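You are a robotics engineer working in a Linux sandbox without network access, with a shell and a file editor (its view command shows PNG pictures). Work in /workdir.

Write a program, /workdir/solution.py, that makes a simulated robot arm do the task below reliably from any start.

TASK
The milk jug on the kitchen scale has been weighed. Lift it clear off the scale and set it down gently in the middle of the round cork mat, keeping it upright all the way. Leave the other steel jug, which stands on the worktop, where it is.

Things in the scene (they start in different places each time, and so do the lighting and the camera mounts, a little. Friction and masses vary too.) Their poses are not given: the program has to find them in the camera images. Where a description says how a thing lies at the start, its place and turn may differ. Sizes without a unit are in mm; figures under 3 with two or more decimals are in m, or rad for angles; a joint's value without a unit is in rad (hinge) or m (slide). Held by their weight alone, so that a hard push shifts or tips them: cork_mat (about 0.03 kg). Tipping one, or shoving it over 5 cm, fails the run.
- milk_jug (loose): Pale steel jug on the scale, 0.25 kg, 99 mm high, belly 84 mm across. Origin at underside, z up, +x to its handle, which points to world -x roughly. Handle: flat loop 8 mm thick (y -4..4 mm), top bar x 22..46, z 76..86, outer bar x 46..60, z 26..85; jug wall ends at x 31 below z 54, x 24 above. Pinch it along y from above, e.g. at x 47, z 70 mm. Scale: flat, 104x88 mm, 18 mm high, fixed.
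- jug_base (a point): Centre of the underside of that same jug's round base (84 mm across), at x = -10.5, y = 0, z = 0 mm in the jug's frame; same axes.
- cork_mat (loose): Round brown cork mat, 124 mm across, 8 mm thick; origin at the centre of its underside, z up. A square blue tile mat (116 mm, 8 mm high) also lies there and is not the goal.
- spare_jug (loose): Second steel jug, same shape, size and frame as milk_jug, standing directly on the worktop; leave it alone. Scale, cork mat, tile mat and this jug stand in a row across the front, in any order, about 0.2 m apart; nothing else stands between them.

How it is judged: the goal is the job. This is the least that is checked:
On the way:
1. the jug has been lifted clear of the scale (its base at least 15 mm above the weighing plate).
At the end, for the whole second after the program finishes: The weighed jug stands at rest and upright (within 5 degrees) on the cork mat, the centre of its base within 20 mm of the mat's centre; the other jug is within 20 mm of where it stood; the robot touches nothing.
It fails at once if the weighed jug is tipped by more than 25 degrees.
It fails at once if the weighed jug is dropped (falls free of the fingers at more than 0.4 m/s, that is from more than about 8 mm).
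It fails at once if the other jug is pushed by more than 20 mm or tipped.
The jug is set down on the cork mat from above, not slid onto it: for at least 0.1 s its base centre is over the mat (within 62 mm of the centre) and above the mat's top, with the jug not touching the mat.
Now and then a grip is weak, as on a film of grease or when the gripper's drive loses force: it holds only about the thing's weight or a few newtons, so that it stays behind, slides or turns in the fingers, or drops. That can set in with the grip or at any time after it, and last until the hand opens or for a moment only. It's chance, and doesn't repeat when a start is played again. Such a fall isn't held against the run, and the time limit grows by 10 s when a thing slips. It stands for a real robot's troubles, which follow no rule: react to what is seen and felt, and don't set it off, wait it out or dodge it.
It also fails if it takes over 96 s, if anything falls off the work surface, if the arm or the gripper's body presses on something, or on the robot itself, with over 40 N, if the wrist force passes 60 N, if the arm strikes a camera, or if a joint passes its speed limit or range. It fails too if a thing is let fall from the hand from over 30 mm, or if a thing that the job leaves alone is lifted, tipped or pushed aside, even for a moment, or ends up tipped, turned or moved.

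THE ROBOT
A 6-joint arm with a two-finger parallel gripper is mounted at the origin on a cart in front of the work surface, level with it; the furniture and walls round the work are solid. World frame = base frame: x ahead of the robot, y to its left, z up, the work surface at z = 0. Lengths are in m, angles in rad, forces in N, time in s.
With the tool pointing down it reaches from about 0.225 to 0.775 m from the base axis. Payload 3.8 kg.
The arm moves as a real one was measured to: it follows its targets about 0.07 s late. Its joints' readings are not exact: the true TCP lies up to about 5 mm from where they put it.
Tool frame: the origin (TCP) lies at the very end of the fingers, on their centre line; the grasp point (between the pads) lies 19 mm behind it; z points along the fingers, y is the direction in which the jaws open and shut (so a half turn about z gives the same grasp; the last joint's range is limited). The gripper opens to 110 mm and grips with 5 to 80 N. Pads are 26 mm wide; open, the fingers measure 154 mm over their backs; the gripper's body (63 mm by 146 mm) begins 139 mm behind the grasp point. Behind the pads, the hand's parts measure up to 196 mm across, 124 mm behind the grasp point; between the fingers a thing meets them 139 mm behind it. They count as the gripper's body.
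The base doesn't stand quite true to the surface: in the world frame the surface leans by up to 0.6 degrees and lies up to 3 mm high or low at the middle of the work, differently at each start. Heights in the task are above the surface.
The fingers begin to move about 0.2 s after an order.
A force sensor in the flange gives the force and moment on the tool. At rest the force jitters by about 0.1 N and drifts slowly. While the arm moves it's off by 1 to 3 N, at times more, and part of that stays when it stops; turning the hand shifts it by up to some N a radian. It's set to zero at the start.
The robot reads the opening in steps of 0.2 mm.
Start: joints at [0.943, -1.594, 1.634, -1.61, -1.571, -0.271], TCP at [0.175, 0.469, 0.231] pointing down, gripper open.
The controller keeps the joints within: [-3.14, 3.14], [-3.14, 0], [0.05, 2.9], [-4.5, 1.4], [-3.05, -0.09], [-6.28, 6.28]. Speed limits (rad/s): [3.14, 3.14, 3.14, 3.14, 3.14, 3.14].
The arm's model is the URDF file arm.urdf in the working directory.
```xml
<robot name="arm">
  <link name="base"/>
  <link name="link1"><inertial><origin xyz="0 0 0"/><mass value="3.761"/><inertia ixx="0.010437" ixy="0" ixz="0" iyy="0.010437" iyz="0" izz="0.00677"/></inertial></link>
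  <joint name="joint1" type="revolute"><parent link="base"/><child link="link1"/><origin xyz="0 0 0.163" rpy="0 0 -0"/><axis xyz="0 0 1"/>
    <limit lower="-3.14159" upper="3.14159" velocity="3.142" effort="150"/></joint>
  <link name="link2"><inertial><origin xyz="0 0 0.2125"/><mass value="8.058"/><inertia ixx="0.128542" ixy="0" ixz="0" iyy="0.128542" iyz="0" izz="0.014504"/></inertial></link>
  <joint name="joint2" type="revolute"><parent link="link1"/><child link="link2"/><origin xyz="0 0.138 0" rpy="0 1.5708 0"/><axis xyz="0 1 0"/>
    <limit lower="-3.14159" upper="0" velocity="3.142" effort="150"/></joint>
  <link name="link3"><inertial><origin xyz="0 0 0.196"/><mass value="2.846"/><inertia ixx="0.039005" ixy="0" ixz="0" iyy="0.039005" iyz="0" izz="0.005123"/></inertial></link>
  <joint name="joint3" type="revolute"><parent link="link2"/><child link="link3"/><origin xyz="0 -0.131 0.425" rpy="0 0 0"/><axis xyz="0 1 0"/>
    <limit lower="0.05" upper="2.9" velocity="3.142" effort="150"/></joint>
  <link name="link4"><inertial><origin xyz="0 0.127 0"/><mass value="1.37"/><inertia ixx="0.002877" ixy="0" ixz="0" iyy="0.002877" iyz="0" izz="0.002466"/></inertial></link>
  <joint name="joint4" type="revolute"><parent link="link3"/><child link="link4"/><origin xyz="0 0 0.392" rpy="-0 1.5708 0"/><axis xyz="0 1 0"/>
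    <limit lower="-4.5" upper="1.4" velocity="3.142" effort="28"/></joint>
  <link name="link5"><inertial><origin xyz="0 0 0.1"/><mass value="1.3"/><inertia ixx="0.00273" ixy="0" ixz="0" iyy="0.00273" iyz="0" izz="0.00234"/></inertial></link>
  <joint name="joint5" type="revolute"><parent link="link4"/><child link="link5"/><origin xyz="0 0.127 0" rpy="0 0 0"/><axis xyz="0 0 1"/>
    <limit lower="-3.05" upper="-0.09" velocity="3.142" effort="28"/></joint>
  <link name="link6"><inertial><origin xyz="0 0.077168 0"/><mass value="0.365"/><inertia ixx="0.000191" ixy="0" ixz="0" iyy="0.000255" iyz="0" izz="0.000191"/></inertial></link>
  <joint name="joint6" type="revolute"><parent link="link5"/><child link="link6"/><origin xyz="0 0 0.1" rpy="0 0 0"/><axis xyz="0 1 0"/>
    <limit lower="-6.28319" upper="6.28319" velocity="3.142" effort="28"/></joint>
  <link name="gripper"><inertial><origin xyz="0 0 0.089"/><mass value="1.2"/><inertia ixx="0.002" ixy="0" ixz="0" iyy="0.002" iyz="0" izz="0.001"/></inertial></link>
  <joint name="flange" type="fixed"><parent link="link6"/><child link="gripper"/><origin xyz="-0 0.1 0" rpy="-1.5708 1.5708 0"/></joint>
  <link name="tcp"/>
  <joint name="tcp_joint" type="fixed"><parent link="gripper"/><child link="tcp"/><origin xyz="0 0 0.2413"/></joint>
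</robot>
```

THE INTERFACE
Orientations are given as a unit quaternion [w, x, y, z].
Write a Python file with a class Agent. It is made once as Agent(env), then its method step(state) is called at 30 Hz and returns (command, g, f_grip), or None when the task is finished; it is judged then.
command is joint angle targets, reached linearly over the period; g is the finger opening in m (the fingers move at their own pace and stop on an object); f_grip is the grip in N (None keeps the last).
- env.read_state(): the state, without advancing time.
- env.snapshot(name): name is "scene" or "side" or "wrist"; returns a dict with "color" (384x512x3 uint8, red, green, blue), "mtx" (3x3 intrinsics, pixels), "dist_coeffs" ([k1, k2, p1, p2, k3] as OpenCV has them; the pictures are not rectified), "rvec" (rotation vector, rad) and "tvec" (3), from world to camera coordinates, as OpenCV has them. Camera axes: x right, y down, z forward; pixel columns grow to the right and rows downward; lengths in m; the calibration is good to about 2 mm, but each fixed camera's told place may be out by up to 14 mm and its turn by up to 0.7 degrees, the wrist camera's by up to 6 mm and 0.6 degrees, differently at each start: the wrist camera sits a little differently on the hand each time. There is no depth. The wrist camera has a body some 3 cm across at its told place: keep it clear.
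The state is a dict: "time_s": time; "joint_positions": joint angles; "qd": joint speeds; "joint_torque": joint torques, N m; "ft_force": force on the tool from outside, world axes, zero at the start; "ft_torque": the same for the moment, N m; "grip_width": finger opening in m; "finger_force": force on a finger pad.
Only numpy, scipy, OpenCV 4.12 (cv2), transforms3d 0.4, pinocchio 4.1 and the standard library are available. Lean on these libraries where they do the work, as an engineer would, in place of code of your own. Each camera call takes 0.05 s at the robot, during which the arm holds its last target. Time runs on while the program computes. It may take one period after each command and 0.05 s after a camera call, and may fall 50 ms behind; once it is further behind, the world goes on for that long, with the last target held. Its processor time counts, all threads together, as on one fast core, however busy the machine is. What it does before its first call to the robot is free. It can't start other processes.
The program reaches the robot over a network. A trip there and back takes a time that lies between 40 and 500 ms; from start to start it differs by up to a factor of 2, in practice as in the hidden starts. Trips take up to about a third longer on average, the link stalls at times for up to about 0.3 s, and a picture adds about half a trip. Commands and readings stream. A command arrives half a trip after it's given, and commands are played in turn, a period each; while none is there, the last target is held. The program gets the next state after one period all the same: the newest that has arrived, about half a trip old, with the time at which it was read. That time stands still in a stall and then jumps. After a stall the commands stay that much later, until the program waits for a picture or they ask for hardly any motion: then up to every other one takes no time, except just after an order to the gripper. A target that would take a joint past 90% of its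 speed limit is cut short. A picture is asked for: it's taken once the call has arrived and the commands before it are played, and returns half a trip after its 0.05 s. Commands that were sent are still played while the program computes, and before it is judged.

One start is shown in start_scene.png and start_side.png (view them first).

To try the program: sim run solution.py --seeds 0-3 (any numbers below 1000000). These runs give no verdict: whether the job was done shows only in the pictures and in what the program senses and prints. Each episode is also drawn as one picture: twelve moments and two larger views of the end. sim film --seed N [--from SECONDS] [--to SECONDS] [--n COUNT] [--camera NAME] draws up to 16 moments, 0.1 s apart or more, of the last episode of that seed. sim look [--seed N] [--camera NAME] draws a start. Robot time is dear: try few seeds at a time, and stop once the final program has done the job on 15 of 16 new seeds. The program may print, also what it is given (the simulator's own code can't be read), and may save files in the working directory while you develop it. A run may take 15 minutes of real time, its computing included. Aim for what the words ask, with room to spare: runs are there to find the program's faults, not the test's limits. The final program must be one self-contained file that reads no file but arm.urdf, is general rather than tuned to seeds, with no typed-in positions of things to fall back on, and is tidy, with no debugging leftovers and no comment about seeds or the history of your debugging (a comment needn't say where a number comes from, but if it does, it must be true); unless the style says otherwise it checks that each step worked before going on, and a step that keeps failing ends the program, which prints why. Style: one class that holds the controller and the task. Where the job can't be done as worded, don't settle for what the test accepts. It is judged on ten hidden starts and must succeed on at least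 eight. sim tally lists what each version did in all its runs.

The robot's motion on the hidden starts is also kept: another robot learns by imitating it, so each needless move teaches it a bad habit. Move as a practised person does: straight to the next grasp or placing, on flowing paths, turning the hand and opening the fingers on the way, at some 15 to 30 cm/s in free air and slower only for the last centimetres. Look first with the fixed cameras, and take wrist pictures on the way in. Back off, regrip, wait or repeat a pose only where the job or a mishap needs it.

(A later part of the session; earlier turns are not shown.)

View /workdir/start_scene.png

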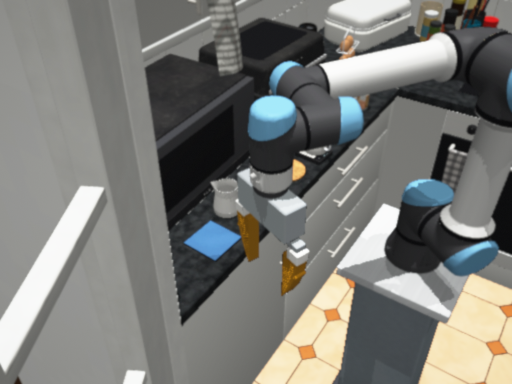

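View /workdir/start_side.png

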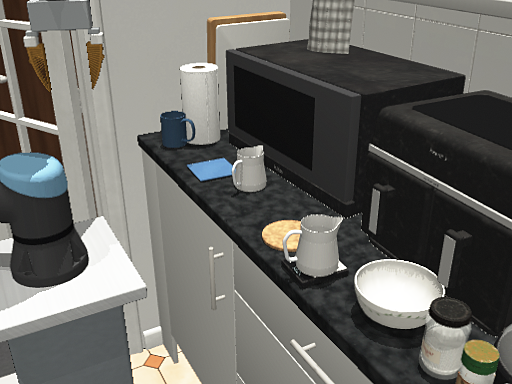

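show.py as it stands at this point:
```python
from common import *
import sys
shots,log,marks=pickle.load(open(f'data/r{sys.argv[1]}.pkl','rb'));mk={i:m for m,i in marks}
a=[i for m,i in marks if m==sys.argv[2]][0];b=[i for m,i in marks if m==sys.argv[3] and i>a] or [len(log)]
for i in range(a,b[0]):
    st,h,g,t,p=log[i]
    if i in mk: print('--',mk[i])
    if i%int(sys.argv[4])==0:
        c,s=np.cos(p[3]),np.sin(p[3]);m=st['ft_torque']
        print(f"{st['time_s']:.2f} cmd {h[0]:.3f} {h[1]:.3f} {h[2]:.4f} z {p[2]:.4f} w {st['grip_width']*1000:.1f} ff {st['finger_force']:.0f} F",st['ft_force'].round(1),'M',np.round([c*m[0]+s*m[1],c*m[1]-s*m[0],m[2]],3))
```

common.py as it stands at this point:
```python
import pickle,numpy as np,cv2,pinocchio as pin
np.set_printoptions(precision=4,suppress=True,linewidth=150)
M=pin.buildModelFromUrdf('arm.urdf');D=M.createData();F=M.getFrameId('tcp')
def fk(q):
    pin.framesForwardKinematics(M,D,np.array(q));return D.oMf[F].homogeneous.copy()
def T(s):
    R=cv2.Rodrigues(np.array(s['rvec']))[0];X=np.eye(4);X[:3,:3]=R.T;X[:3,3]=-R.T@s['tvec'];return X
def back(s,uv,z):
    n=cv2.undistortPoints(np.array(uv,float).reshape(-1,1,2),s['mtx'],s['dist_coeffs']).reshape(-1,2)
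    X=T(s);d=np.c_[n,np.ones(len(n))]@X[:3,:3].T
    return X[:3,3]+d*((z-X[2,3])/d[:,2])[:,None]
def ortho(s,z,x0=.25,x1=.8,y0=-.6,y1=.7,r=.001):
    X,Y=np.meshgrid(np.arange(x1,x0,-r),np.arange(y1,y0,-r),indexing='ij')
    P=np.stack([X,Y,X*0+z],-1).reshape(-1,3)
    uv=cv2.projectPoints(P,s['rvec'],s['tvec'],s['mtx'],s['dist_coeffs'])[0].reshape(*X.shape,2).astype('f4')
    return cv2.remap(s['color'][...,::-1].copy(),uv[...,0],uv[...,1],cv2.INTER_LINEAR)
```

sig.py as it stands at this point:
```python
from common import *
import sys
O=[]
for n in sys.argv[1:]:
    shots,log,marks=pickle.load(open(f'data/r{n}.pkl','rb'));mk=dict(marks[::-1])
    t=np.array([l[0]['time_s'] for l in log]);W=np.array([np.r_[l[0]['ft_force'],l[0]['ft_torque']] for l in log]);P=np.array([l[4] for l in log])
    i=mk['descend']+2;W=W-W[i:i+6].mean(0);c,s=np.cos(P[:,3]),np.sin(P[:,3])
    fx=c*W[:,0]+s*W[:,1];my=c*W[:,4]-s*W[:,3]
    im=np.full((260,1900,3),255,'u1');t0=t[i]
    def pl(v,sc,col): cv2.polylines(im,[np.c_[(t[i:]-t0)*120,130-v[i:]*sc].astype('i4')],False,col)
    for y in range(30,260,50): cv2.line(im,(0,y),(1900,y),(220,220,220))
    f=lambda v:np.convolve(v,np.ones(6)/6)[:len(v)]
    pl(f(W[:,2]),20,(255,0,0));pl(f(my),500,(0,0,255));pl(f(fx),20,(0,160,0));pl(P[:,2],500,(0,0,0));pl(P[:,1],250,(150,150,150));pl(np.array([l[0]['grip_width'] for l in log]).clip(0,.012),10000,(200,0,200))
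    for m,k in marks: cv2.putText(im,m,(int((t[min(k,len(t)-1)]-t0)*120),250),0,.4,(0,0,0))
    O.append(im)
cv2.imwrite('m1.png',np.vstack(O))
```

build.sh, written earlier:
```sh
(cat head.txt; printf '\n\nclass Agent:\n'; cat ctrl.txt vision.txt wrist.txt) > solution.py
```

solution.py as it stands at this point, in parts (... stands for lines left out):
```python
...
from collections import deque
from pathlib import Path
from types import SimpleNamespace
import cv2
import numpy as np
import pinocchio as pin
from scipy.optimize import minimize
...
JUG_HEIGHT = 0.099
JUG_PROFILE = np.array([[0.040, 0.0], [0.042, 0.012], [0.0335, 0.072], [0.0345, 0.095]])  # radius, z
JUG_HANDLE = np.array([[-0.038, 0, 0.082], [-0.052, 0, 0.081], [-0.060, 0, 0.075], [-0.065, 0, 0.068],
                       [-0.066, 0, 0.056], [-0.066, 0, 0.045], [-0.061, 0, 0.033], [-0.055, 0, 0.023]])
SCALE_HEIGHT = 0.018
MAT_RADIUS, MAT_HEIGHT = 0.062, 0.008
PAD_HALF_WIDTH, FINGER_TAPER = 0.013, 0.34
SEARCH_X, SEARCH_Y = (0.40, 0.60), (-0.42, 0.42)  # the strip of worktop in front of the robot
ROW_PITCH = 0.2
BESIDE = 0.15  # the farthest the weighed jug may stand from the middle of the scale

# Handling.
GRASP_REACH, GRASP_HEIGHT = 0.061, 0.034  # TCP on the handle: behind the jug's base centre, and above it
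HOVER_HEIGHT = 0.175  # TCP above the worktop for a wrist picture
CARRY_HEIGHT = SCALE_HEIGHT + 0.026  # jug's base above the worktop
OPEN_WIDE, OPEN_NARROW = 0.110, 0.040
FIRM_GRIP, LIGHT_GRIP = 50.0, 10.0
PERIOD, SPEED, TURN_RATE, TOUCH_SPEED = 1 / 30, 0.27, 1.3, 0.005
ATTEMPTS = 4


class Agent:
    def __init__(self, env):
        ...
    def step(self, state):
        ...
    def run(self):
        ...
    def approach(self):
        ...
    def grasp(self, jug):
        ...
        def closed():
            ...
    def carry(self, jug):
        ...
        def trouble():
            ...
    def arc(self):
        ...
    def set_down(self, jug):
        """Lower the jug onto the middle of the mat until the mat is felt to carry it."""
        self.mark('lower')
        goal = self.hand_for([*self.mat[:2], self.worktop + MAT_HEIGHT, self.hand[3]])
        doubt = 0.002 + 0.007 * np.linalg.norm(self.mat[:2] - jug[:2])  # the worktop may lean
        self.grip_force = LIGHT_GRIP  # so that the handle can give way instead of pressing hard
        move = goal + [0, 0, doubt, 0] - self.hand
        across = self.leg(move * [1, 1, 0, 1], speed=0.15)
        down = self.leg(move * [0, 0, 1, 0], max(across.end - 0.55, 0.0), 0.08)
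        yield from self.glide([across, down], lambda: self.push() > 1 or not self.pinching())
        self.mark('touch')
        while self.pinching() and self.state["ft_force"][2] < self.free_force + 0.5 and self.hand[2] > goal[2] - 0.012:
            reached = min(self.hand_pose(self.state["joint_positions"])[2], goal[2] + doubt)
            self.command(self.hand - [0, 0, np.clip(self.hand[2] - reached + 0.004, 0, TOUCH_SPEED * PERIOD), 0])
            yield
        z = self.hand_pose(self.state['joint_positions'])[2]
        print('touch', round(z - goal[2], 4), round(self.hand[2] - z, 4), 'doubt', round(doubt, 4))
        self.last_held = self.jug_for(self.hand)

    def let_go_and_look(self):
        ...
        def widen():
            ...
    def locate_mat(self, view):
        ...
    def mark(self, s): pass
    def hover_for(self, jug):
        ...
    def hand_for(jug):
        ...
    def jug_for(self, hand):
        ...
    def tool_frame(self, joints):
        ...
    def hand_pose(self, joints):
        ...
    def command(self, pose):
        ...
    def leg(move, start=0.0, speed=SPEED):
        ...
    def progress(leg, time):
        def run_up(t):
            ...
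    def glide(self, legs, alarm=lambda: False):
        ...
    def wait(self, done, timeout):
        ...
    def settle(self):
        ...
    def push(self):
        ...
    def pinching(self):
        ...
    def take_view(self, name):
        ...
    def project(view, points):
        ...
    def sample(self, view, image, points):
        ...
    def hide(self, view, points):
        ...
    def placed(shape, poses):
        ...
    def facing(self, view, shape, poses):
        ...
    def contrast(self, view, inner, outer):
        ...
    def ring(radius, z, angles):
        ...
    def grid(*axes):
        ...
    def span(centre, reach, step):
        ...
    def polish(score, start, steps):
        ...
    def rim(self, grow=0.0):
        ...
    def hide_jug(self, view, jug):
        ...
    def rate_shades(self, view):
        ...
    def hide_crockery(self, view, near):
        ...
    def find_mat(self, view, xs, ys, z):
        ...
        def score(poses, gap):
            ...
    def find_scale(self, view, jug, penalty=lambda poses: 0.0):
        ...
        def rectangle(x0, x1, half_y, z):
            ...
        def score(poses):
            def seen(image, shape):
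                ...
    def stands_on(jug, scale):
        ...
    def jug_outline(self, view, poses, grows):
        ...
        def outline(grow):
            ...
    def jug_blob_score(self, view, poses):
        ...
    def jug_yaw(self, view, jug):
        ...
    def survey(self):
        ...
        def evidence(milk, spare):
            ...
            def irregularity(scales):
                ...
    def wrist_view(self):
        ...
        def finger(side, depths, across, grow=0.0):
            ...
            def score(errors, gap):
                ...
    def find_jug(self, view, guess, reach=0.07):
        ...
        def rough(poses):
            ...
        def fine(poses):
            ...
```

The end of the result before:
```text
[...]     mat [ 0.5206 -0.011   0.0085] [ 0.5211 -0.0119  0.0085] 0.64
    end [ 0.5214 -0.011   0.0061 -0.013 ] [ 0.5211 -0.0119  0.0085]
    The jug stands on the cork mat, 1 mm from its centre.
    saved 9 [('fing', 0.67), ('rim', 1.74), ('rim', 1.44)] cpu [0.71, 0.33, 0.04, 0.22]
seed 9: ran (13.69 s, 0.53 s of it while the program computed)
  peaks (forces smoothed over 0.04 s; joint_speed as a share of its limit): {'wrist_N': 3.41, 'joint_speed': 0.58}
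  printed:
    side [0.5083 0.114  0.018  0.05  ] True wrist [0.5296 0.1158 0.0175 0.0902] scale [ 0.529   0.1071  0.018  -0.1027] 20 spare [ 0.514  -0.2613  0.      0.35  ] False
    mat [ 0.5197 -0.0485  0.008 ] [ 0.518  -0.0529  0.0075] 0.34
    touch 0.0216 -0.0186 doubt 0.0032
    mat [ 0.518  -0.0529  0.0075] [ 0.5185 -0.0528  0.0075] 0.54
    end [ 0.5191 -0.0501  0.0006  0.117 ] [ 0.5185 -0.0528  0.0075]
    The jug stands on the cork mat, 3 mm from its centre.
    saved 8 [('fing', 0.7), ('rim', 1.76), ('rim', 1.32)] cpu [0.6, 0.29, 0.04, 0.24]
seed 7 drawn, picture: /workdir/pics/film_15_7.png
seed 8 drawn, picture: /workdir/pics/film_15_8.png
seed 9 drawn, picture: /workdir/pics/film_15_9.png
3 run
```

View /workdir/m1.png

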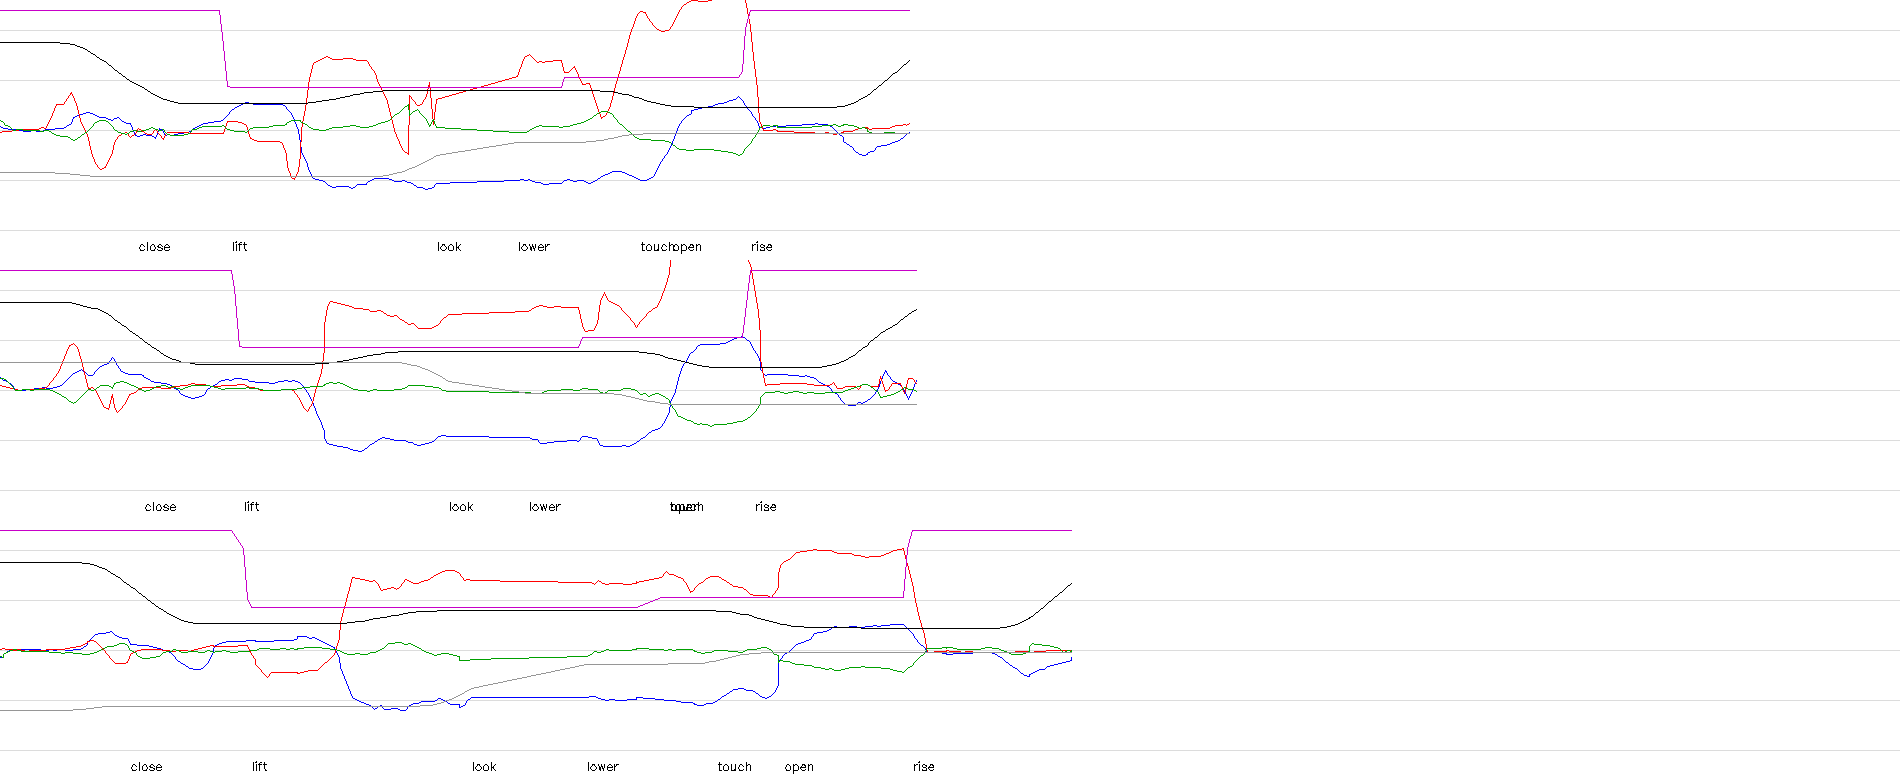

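```bash
cd /workdir; sim film --seed 9 --from 8.5 --to 12.2 --n 12 --camera side; python show.py 8 lower rise 3; python -c "
from common import *
O=[]
for n in (7,8,9):
    shots,log,marks=pickle.load(open(f'data/r{n}.pkl','rb'))
    O.append(np.hstack([cv2.resize(s['color'][140:340,156:366,::-1],None,fx=2,fy=2,interpolation=2) for s in shots[1:]]))
cv2.imwrite('m1.png',np.vstack(O))"
```

View /workdir/m1.png

```text
picture: /workdir/pics/part_0_9.png
-- lower
8.27 cmd 0.461 -0.015 0.0775 z 0.0773 w 4.2 ff 50 F [-3.9  4.4 -3.1] M [-0.079  0.126 -0.018]
8.37 cmd 0.461 -0.019 0.0775 z 0.0773 w 4.2 ff 50 F [-3.9  4.4 -3.2] M [-0.069  0.122 -0.021]
8.51 cmd 0.460 -0.027 0.0774 z 0.0773 w 4.2 ff 50 F [-3.8  4.3 -3.2] M [-0.078  0.126 -0.021]
8.58 cmd 0.459 -0.038 0.0759 z 0.0773 w 4.2 ff 50 F [-4.1  4.4 -3.2] M [-0.073  0.116 -0.02 ]
8.68 cmd 0.458 -0.049 0.0722 z 0.0773 w 5.3 ff 10 F [-3.7  4.4 -3.1] M [-0.082  0.055 -0.026]
8.76 cmd 0.457 -0.056 0.0663 z 0.0773 w 5.3 ff 10 F [-4.1  4.5 -3.5] M [-0.093  0.152 -0.015]
8.83 cmd 0.457 -0.058 0.0591 z 0.0772 w 5.3 ff 10 F [-4.   4.9 -3.6] M [ 0.032  0.17  -0.016]
8.99 cmd 0.457 -0.058 0.0524 z 0.0772 w 5.3 ff 10 F [-3.4  5.2 -3.2] M [ 0.048  0.086 -0.022]
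9.10 cmd 0.457 -0.058 0.0476 z 0.0764 w 5.3 ff 10 F [-4.3  4.6 -2.8] M [-0.019  0.112 -0.027]
9.20 cmd 0.457 -0.058 0.0452 z 0.0737 w 5.3 ff 10 F [-4.1  3.8 -2.5] M [-0.17   0.128 -0.023]
9.31 cmd 0.457 -0.058 0.0447 z 0.0681 w 5.3 ff 10 F [-4.8  3.5 -2. ] M [-0.218  0.225 -0.027]
-- touch
-- open
9.38 cmd 0.457 -0.058 0.0445 z 0.0631 w 5.3 ff 10 F [-5.1  3.8  0.6] M [-0.109  0.295 -0.01 ]
9.48 cmd 0.457 -0.058 0.0445 z 0.0562 w 5.3 ff 10 F [-5.2  3.7  1.8] M [-0.012  0.308  0.003]
9.58 cmd 0.457 -0.058 0.0445 z 0.0503 w 5.3 ff 10 F [-5.9  4.   1.8] M [0.015 0.297 0.009]
9.65 cmd 0.457 -0.058 0.0445 z 0.0476 w 5.3 ff 10 F [-5.5  4.1  1.6] M [0.012 0.279 0.004]
9.75 cmd 0.457 -0.058 0.0445 z 0.0453 w 5.3 ff 10 F [-5.5  4.2  1.9] M [0.016 0.261 0.005]
9.88 cmd 0.457 -0.058 0.0445 z 0.0446 w 5.3 ff 10 F [-5.5  4.1  2.1] M [0.023 0.247 0.007]
9.98 cmd 0.457 -0.058 0.0445 z 0.0446 w 5.3 ff 10 F [-5.6  4.4  2.1] M [0.013 0.269 0.005]
```

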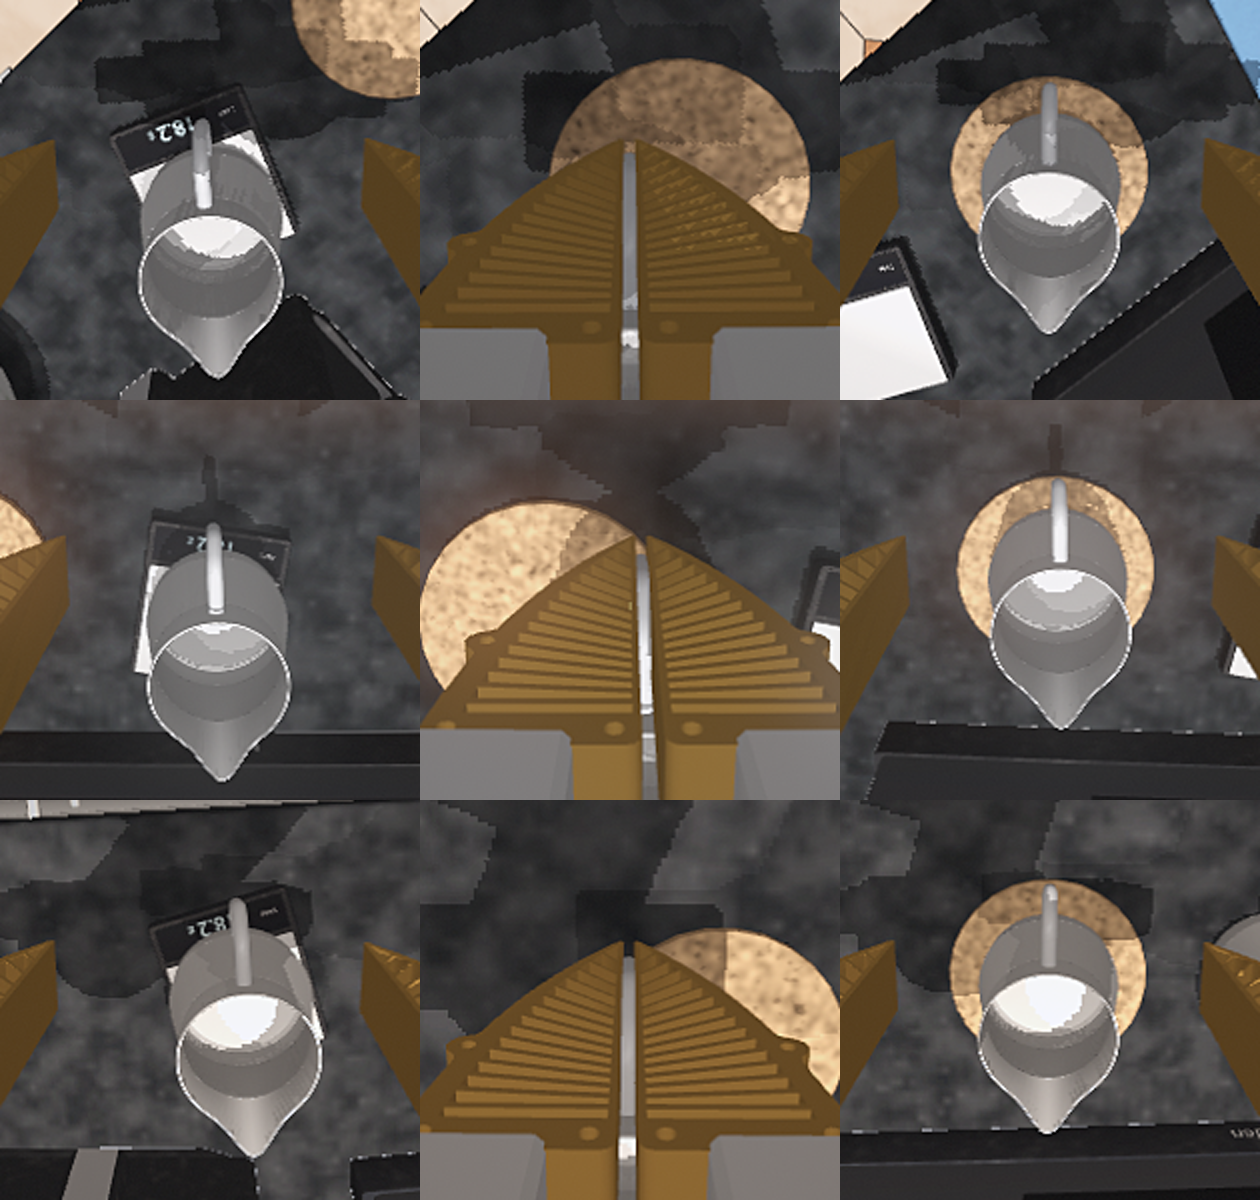

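View /workdir/pics/part_0_9.png

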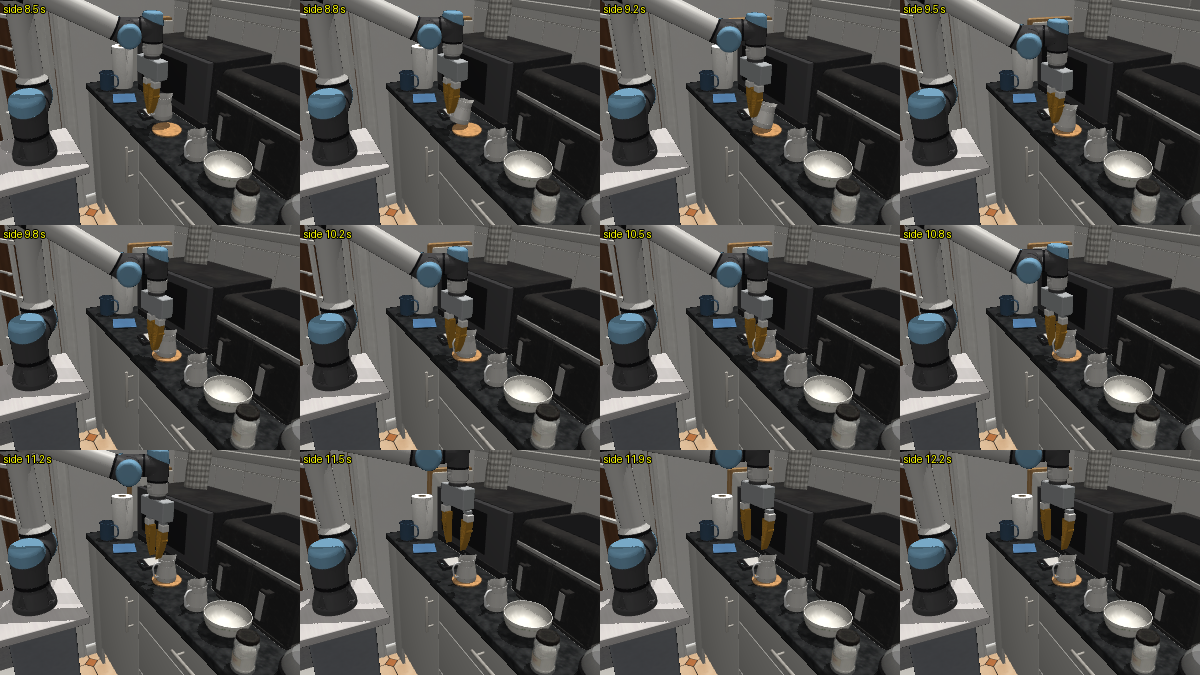

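```bash
cd /workdir; sed -i 's/= 0.061, 0.034 /= 0.058, 0.029 /; s/= 50.0, 10.0/= 60.0, 28.0/; s/1.3, 0.005/1.3, 0.003/' head.txt; sed -i 's/reached + 0.004/reached + 0.002/' ctrl.txt
sh build.sh; cat solution.py devtail.txt > dev.py; sim run dev.py --seeds 9-14; python sig.py 10 11 12 13 14 15
```

View /workdir/m1.png

```text
seed 9: ran (15.07 s, 0.62 s of it while the program computed)
  peaks (forces smoothed over 0.04 s; joint_speed as a share of its limit): {'wrist_N': 14.52, 'joint_speed': 0.58}
  printed:
    side [0.5083 0.114  0.018  0.05  ] True wrist [0.5295 0.1157 0.0176 0.0821] scale [ 0.5276  0.1069  0.018  -0.0624] 21 spare [ 0.5138 -0.2614  0.      0.35  ] False
    mat [ 0.5195 -0.0486  0.008 ] [ 0.5179 -0.0528  0.0076] 0.34
    touch 0.0007 -0.0013 doubt 0.0032
    mat [ 0.5179 -0.0528  0.0076] [ 0.518  -0.0525  0.0076] 0.52
    end [ 0.5198 -0.053   0.0065  0.0912] [ 0.518  -0.0525  0.0076]
    The jug stands on the cork mat, 2 mm from its centre.
    saved 10 [('fing', 0.7), ('rim', 1.75), ('rim', 1.51)] cpu [0.46, 0.36, 0.04, 0.18]
seed 10: ran (16.63 s, 0.9 s of it while the program computed)
  peaks (forces smoothed over 0.04 s; joint_speed as a share of its limit): {'wrist_N': 9.91, 'joint_speed': 0.48}
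  printed:
    side [ 0.5443 -0.0874  0.018  -0.05  ] True wrist [ 0.5458 -0.1122  0.0215  0.0377] scale [ 0.534  -0.1103  0.018  -0.1103] 19 spare [0.5317 0.3449 0.     0.5   ] False
    mat [ 0.5161 -0.2721  0.008 ] [ 0.5184 -0.27    0.0115] 0.43
    touch 0.0153 -0.0133 doubt 0.0031
    mat [ 0.5184 -0.27    0.0115] [ 0.5178 -0.2718  0.0115] 0.67
    end [ 0.517  -0.2711  0.01    0.0331] [ 0.5178 -0.2718  0.0115]
    The jug stands on the cork mat, 1 mm from its centre.
    saved 11 [('fing', 0.71), ('rim', 1.54), ('rim', 1.33)] cpu [1.05, 0.52, 0.03, 0.3]
seed 11: ran (20.03 s, 0.82 s of it while the program computed)
  peaks (forces smoothed over 0.04 s; joint_speed as a share of its limit): {'wrist_N': 20.73, 'joint_speed': 0.41}
  printed:
    side [ 0.541  -0.2529  0.018  -0.5   ] False wrist [ 0.5319 -0.2707  0.0173 -0.4345] scale [ 0.5318 -0.2664  0.018  -0.1686] 15 spare [0.5229 0.3189 0.     0.3   ] False
    mat [0.49   0.0684 0.008 ] [0.4946 0.0678 0.0073] 0.49
    touch -0.0016 -0.0019 doubt 0.0044
    mat [0.4946 0.0678 0.0073] [0.4962 0.0691 0.0073] 0.65
    end [ 0.4957  0.0682  0.0061 -0.4437] [0.4962 0.0691 0.0073]
    The jug stands on the cork mat, 1 mm from its centre.
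    saved 13 [('fing', 0.67), ('rim', 1.68), ('rim', 1.51)] cpu [0.72, 0.38, 0.09, 0.17]
seed 12: ran (17.26 s, 1.17 s of it while the program computed)
  peaks (forces smoothed over 0.04 s; joint_speed as a share of its limit): {'wrist_N': 4.63, 'joint_speed': 0.51}
  printed:
    side [ 0.4906 -0.2778  0.018   0.15  ] False wrist [ 0.4989 -0.2952  0.0227  0.2048] scale [ 0.4968 -0.2992  0.018   0.0403] 14 spare [ 0.516  -0.0818  0.     -0.05  ] False
    mat [0.4987 0.1813 0.008 ] [0.5088 0.1893 0.0127] 0.25
    touch 0.0068 -0.0022 doubt 0.0054
    mat [0.5088 0.1893 0.0127] [0.51   0.1893 0.0127] 0.58
    end [0.5057 0.1881 0.008  0.1766] [0.51   0.1893 0.0127]
    The jug stands on the cork mat, 4 mm from its centre.
    saved 12 [('fing', 0.72), ('rim', 1.8), ('rim', 0.38), ('rim', 1.39)] cpu [0.63, 0.85, 0.04, 0.95]
seed 13: ran (20.77 s, 1.47 s of it while the program computed)
  peaks (forces smoothed over 0.04 s; joint_speed as a share of its limit): {'wrist_N': 3.9, 'joint_speed': 0.55}
  printed:
    side [ 0.4839  0.1668  0.018  -0.35  ] True wrist [ 0.4895  0.1702  0.0209 -0.1988] scale [ 0.4837  0.1739  0.018  -0.1818] 10 spare [ 0.5107  0.3132  0.0068 -0.1592] True
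    No jug stands on the scale; taking the one beside it.
    mat [ 0.4837 -0.0433  0.008 ] [ 0.4828 -0.0406  0.0289] 0.34
    touch -0.0101 -0.0019 doubt 0.0035
    mat [ 0.4828 -0.0406  0.0289] [ 0.4839 -0.0467  0.0289] 0.59
    end [ 0.4814 -0.0401  0.0101 -0.2251] [ 0.4839 -0.0467  0.0289]
    The jug stands on the cork mat, 7 mm from its centre.
    saved 14 [('fing', 0.71), ('rim', 1.47), ('rim', 1.05), ('rim', 1.33)] cpu [1.84, 0.4, 0.04, 0.2]
seed 14: ran (16.33 s, 0.55 s of it while the program computed)
  peaks (forces smoothed over 0.04 s; joint_speed as a share of its limit): {'wrist_N': 12.48, 'joint_speed': 0.64}
  printed:
    side [0.4181 0.0425 0.     1.15  ] True wrist [ 0.4333  0.0525 -0.0001  1.1668] scale [ 0.5303 -0.034   0.018   0.4254] 25 spare [0.5248 0.3158 0.     0.05  ] False
    No jug stands on the scale; taking the one beside it.
    mat [ 0.4908 -0.1947  0.008 ] [ 0.49   -0.2004  0.0079] 0.52
    touch 0.0017 -0.0015 doubt 0.0038
    mat [ 0.49   -0.2004  0.0079] [ 0.489  -0.2003  0.0079] 0.67
    end [ 0.4912 -0.1993  0.0068  0.8115] [ 0.489  -0.2003  0.0079]
    The jug stands on the cork mat, 2 mm from its centre.
    saved 15 [('fing', 0.66), ('rim', 1.35), ('rim', 1.34)] cpu [0.44, 0.24, 0.03, 0.23]
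seed 9 drawn, picture: /workdir/pics/film_21_9.png
seed 10 drawn, picture: /workdir/pics/film_21_10.png
seed 11 drawn, picture: /workdir/pics/film_21_11.png
seed 12 drawn, picture: /workdir/pics/film_21_12.png
seed 13 drawn, picture: /workdir/pics/film_21_13.png
seed 14 drawn, picture: /workdir/pics/film_21_14.png
6 run
```

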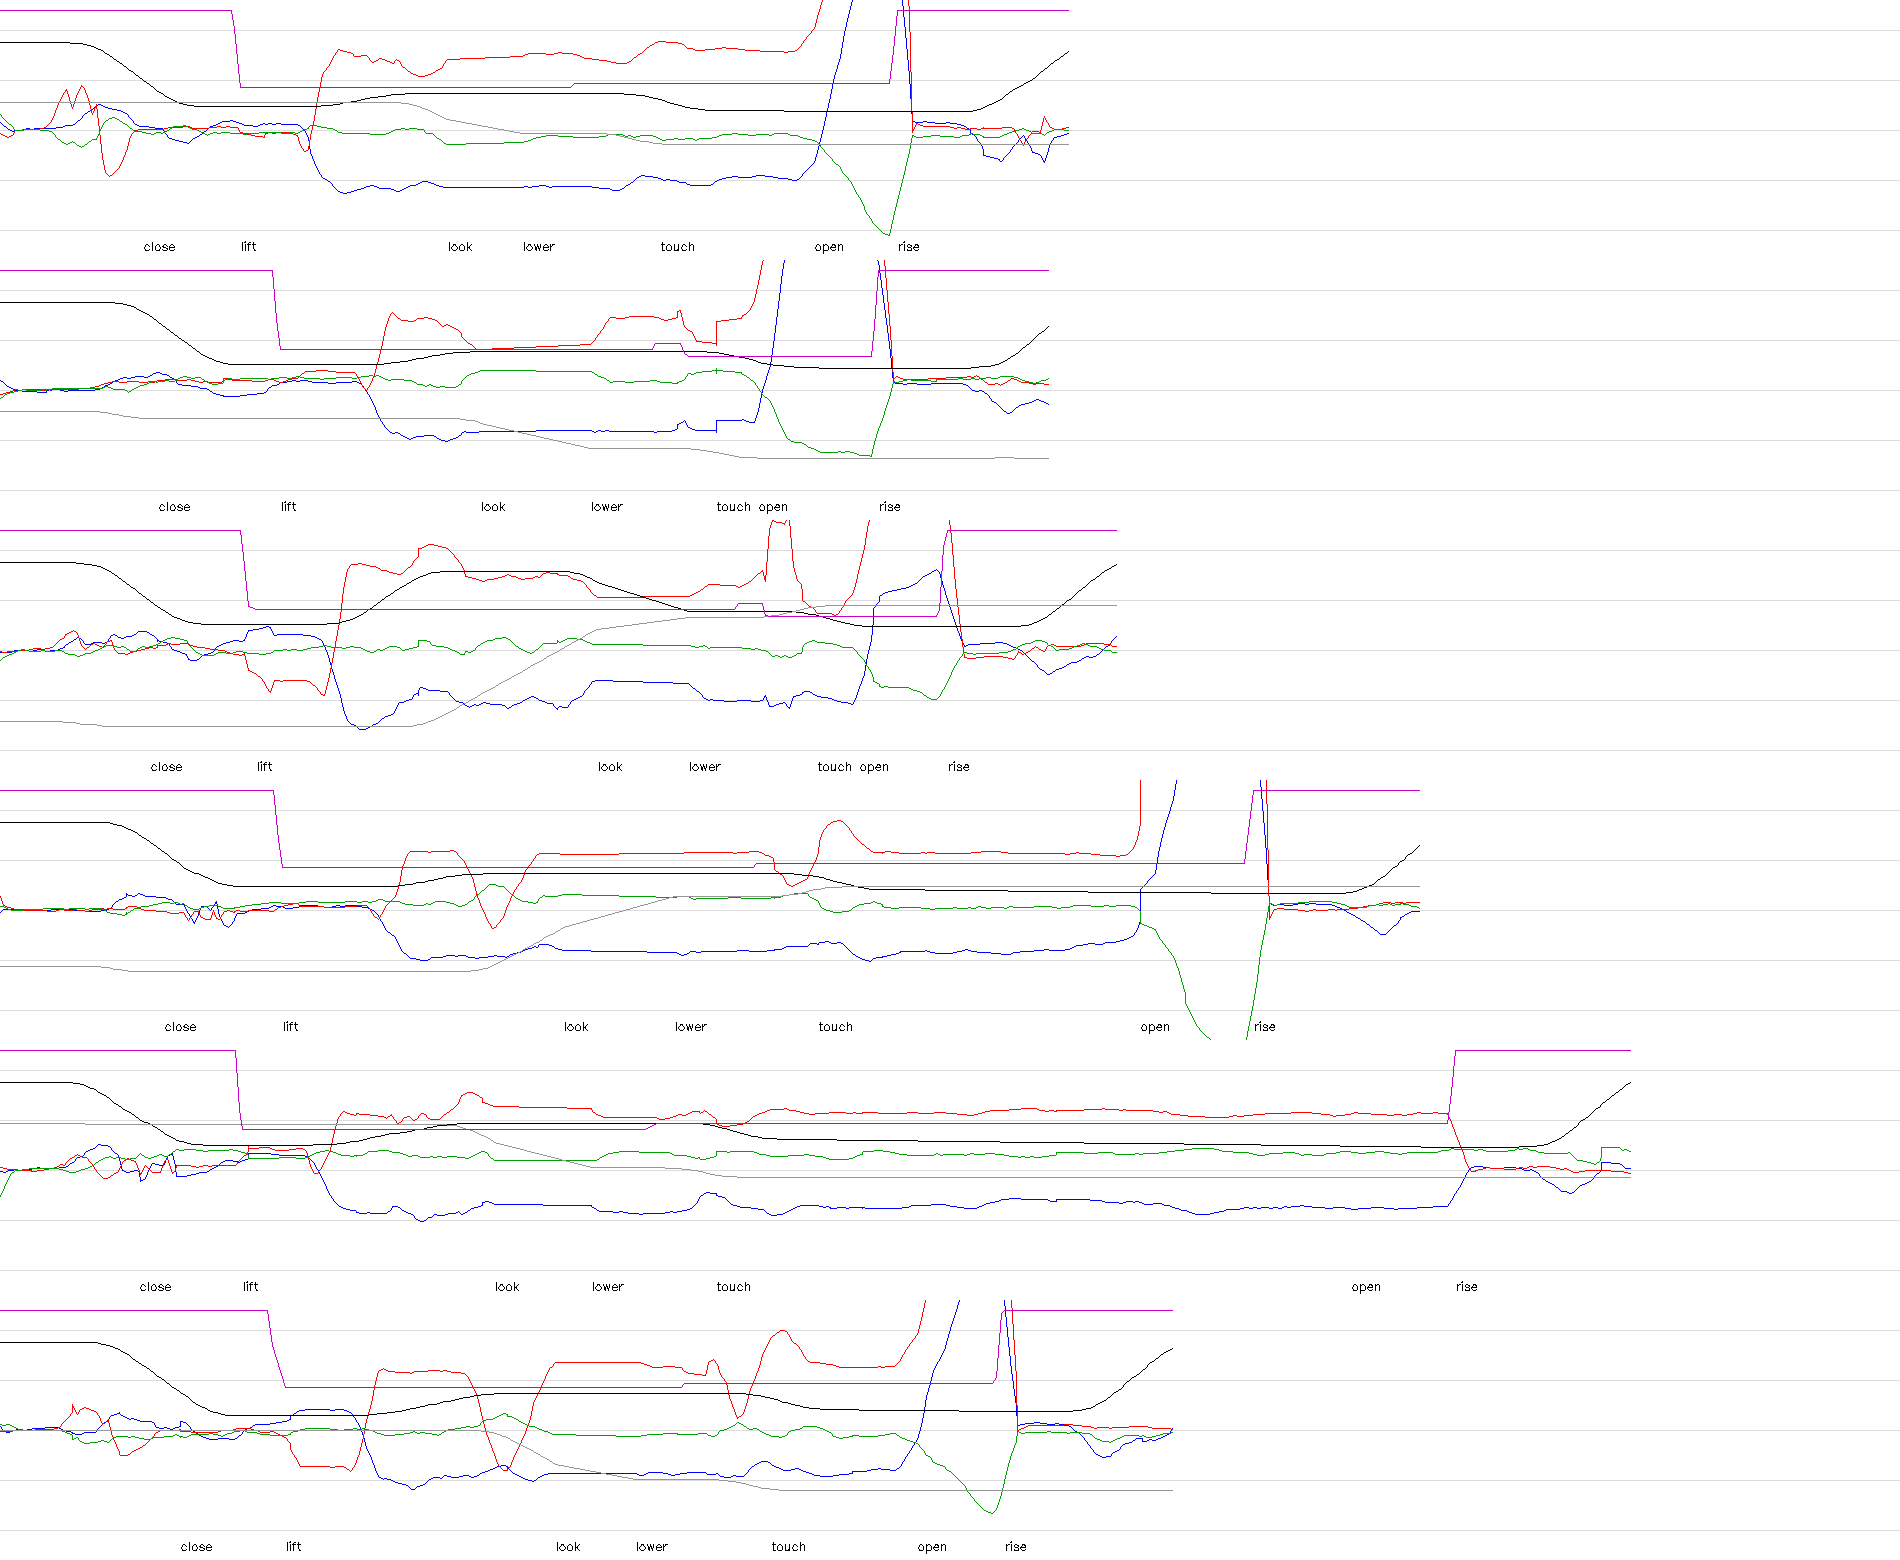

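```bash
cd /workdir; python show.py 11 lower rise 2 | head -32; python show.py 12 lower open 2; OMP_NUM_THREADS=1 python - <<'E'
from common import *
from solution import *
O=[]
for n in (7,11,13,14,5,12):
    shots,log,marks=pickle.load(open(f'data/r{n}.pkl','rb'));it=iter(shots)
    a=Agent(SimpleNamespace(snapshot=lambda n:next(it),read_state=lambda:shots[1]['state']))
    mat,j,sp,_=a.survey();v=a.dbg[4];sh=shots[0]
    o=cv2.resize(cv2.undistort(sh['color'],sh['mtx'],sh['dist_coeffs'])[100:200,160:260,::-1],None,fx=3,fy=3)
    for p in (j,sp): cv2.polylines(o,[((a.project(v,a.placed(a.rim(),p)[0])-[160,100]+.5)*3).astype('i4')],1,(0,255,0))
    a.hand=shots[1]['hand'];v=a.wrist_view();j=a.find_jug(v,j);sc,m=a.find_scale(v,j);print(m)
    sh=shots[1];w=cv2.resize(cv2.undistort(sh['color'],sh['mtx'],sh['dist_coeffs'])[160:310,180:330,::-1],None,fx=2,fy=2)
    cv2.polylines(w,[((a.project(v,a.placed(np.array([[-.052,-.044,0],[-.052,.044,0],[.052,.044,0],[.052,-.044,0]]),sc)[0])-[180,160]+.5)*2).astype('i4')],1,(0,255,0))
    g=lambda m:cv2.resize((np.dstack([np.clip(m,0,1)*255]*3)*np.dstack([v.clear*.6+.4,v.clear*.6+.4,v.clear*0+1])).astype('u1')[160:310,180:330],None,fx=2,fy=2)
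    O.append(np.vstack([o,w,g(v.pale),g(v.dark/2+.5)]))
cv2.imwrite('m1.png',np.hstack(O))
E
```

View /workdir/m1.png

```text
-- lower
10.07 cmd 0.465 -0.235 0.0765 z 0.0762 w 4.1 ff 60 F [ 2.6 -2.6 -2.2] M [0.012 0.175 0.129]
10.14 cmd 0.465 -0.236 0.0765 z 0.0762 w 4.1 ff 60 F [ 2.5 -2.6 -2.2] M [0.011 0.175 0.132]
10.21 cmd 0.465 -0.238 0.0765 z 0.0763 w 4.1 ff 60 F [ 2.6 -2.6 -2.1] M [0.016 0.173 0.133]
10.28 cmd 0.465 -0.242 0.0763 z 0.0763 w 4.1 ff 60 F [ 2.6 -2.6 -2.1] M [0.019 0.173 0.128]
10.34 cmd 0.464 -0.248 0.0757 z 0.0763 w 4.1 ff 60 F [ 2.4 -2.4 -2.1] M [0.017 0.175 0.132]
10.41 cmd 0.463 -0.255 0.0741 z 0.0763 w 4.1 ff 60 F [ 2.6 -2.6 -2.2] M [0.01  0.179 0.124]
10.49 cmd 0.462 -0.262 0.0714 z 0.0763 w 4.1 ff 60 F [ 2.7 -2.6 -2.1] M [0.015 0.173 0.133]
10.56 cmd 0.461 -0.267 0.0677 z 0.0763 w 4.1 ff 60 F [ 2.6 -2.7 -2.1] M [0.01  0.171 0.135]
10.62 cmd 0.461 -0.270 0.0632 z 0.0763 w 4.7 ff 28 F [ 2.6 -2.5 -2.4] M [0.034 0.168 0.138]
10.67 cmd 0.460 -0.272 0.0584 z 0.0762 w 4.7 ff 28 F [ 2.3 -2.4 -2.2] M [0.038 0.16  0.139]
10.73 cmd 0.460 -0.272 0.0537 z 0.0762 w 4.7 ff 28 F [ 2.6 -2.7 -2.1] M [0.007 0.176 0.133]
10.80 cmd 0.460 -0.272 0.0497 z 0.0762 w 4.7 ff 28 F [ 2.6 -2.9 -1.8] M [-0.012  0.187  0.141]
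10.80 cmd 0.460 -0.272 0.0467 z 0.0762 w 4.7 ff 28 F [ 2.6 -2.9 -1.8] M [-0.012  0.187  0.141]
10.82 cmd 0.460 -0.272 0.0448 z 0.0762 w 4.7 ff 28 F [ 2.7 -3.  -1.8] M [-0.004  0.186  0.14 ]
10.89 cmd 0.460 -0.272 0.0438 z 0.0764 w 3.3 ff 28 F [ 4.6 -2.2 -4.1] M [0.083 0.142 0.134]
10.96 cmd 0.460 -0.272 0.0436 z 0.0762 w 3.3 ff 28 F [ 3.3 -1.8 -2.1] M [0.157 0.078 0.139]
-- touch
11.12 cmd 0.460 -0.272 0.0435 z 0.0750 w 3.3 ff 28 F [ 3.1 -2.4 -1.7] M [0.075 0.165 0.143]
11.12 cmd 0.460 -0.272 0.0433 z 0.0750 w 3.3 ff 28 F [ 3.1 -2.4 -1.7] M [0.075 0.165 0.143]
11.12 cmd 0.460 -0.272 0.0431 z 0.0750 w 3.3 ff 28 F [ 3.1 -2.4 -1.7] M [0.075 0.165 0.143]
11.33 cmd 0.460 -0.272 0.0429 z 0.0658 w 3.3 ff 28 F [ 2.6 -3.8 -1.5] M [-0.14   0.2    0.139]
11.38 cmd 0.460 -0.272 0.0427 z 0.0629 w 3.3 ff 28 F [ 2.5 -3.5 -2.1] M [-0.142  0.191  0.132]
11.44 cmd 0.460 -0.272 0.0425 z 0.0581 w 3.3 ff 28 F [ 2.2 -3.3 -1.7] M [-0.051  0.273  0.141]
-- open
11.51 cmd 0.460 -0.272 0.0425 z 0.0538 w 3.3 ff 28 F [ 0.9 -3.   4.2] M [-0.003  0.436  0.146]
11.61 cmd 0.460 -0.272 0.0425 z 0.0491 w 3.3 ff 28 F [-0.1 -3.   6.5] M [0.027 0.536 0.146]
11.68 cmd 0.460 -0.272 0.0425 z 0.0482 w 3.3 ff 28 F [-0.4 -3.1  8.7] M [0.024 0.488 0.15 ]
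11.72 cmd 0.460 -0.272 0.0425 z 0.0472 w 3.3 ff 28 F [-0.4 -3.1  8.1] M [0.04  0.493 0.148]
11.78 cmd 0.460 -0.272 0.0425 z 0.0455 w 3.3 ff 28 F [-0.4 -2.8  8.2] M [0.026 0.504 0.15 ]
11.85 cmd 0.460 -0.272 0.0425 z 0.0445 w 3.3 ff 28 F [-0.7 -3.4  8.3] M [0.039 0.498 0.142]
11.89 cmd 0.460 -0.272 0.0425 z 0.0442 w 3.3 ff 28 F [-1.  -3.   8.6] M [0.056 0.585 0.14 ]
-- lower
11.33 cmd 0.442 0.130 0.0777 z 0.0775 w 4.1 ff 60 F [ 2.4 -0.7 -2.5] M [ 0.043  0.224 -0.095]
11.40 cmd 0.442 0.130 0.0777 z 0.0775 w 4.1 ff 60 F [ 2.3 -0.7 -2.4] M [ 0.036  0.225 -0.099]
11.47 cmd 0.442 0.132 0.0777 z 0.0775 w 4.1 ff 60 F [ 2.5 -0.9 -2.4] M [ 0.046  0.225 -0.101]
11.52 cmd 0.443 0.136 0.0777 z 0.0775 w 4.1 ff 60 F [ 2.5 -0.7 -2.3] M [ 0.039  0.223 -0.096]
11.57 cmd 0.445 0.142 0.0777 z 0.0775 w 4.1 ff 60 F [ 2.5 -0.8 -2.3] M [ 0.036  0.225 -0.098]
11.64 cmd 0.446 0.149 0.0773 z 0.0775 w 4.1 ff 60 F [ 2.5 -0.9 -2.5] M [ 0.033  0.222 -0.09 ]
11.72 cmd 0.448 0.157 0.0762 z 0.0775 w 4.1 ff 60 F [ 2.6 -0.8 -2.4] M [ 0.035  0.222 -0.096]
11.80 cmd 0.449 0.164 0.0741 z 0.0775 w 4.7 ff 28 F [ 2.2 -0.8 -2.5] M [ 0.021  0.254 -0.093]
11.87 cmd 0.451 0.170 0.0708 z 0.0775 w 4.7 ff 28 F [ 2.5 -1.2 -2.7] M [-0.045  0.259 -0.098]
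11.94 cmd 0.451 0.175 0.0667 z 0.0775 w 4.7 ff 28 F [ 2.3 -1.4 -2.1] M [-0.088  0.277 -0.092]
12.01 cmd 0.452 0.177 0.0621 z 0.0775 w 3.3 ff 28 F [ 1.8 -2.5 -5.8] M [-0.119  0.877 -0.102]
12.07 cmd 0.452 0.177 0.0576 z 0.0774 w 3.3 ff 28 F [ 2.8 -1.8 -2. ] M [-0.116  0.22  -0.104]
12.13 cmd 0.452 0.177 0.0535 z 0.0773 w 3.3 ff 28 F [ 2.8 -1.3 -1.9] M [-0.029  0.252 -0.096]
12.21 cmd 0.452 0.177 0.0504 z 0.0765 w 3.3 ff 28 F [ 1.9 -1.  -2.4] M [ 0.041  0.206 -0.095]
12.28 cmd 0.452 0.177 0.0484 z 0.0747 w 3.3 ff 28 F [ 2.3 -0.3 -1.8] M [ 0.111  0.176 -0.088]
12.28 cmd 0.452 0.177 0.0474 z 0.0744 w 3.3 ff 28 F [ 2.8 -0.6 -1.9] M [ 0.115  0.192 -0.101]
12.31 cmd 0.452 0.177 0.0471 z 0.0734 w 3.3 ff 28 F [ 2.9 -0.2 -2. ] M [ 0.156  0.181 -0.101]
12.38 cmd 0.452 0.177 0.0471 z 0.0700 w 3.3 ff 28 F [ 2.6 -0.3 -2.6] M [ 0.19   0.147 -0.081]
-- touch
12.52 cmd 0.452 0.177 0.0469 z 0.0606 w 3.3 ff 28 F [ 2.7 -0.2 -2.4] M [ 0.151  0.189 -0.093]
12.58 cmd 0.452 0.177 0.0467 z 0.0562 w 3.3 ff 28 F [ 2.3  0.3 -2.5] M [ 0.075  0.203 -0.086]
12.65 cmd 0.452 0.177 0.0465 z 0.0525 w 3.3 ff 28 F [ 2.5 -0.7 -2.7] M [ 0.037  0.23  -0.099]
12.72 cmd 0.452 0.177 0.0463 z 0.0494 w 3.3 ff 28 F [ 1.7 -0.5 -0.9] M [ 0.044  0.297 -0.09 ]
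25.266828536987305
18.63507843017578
14.774614334106445
26.70380210876465
22.441648483276367
13.871564865112305
```

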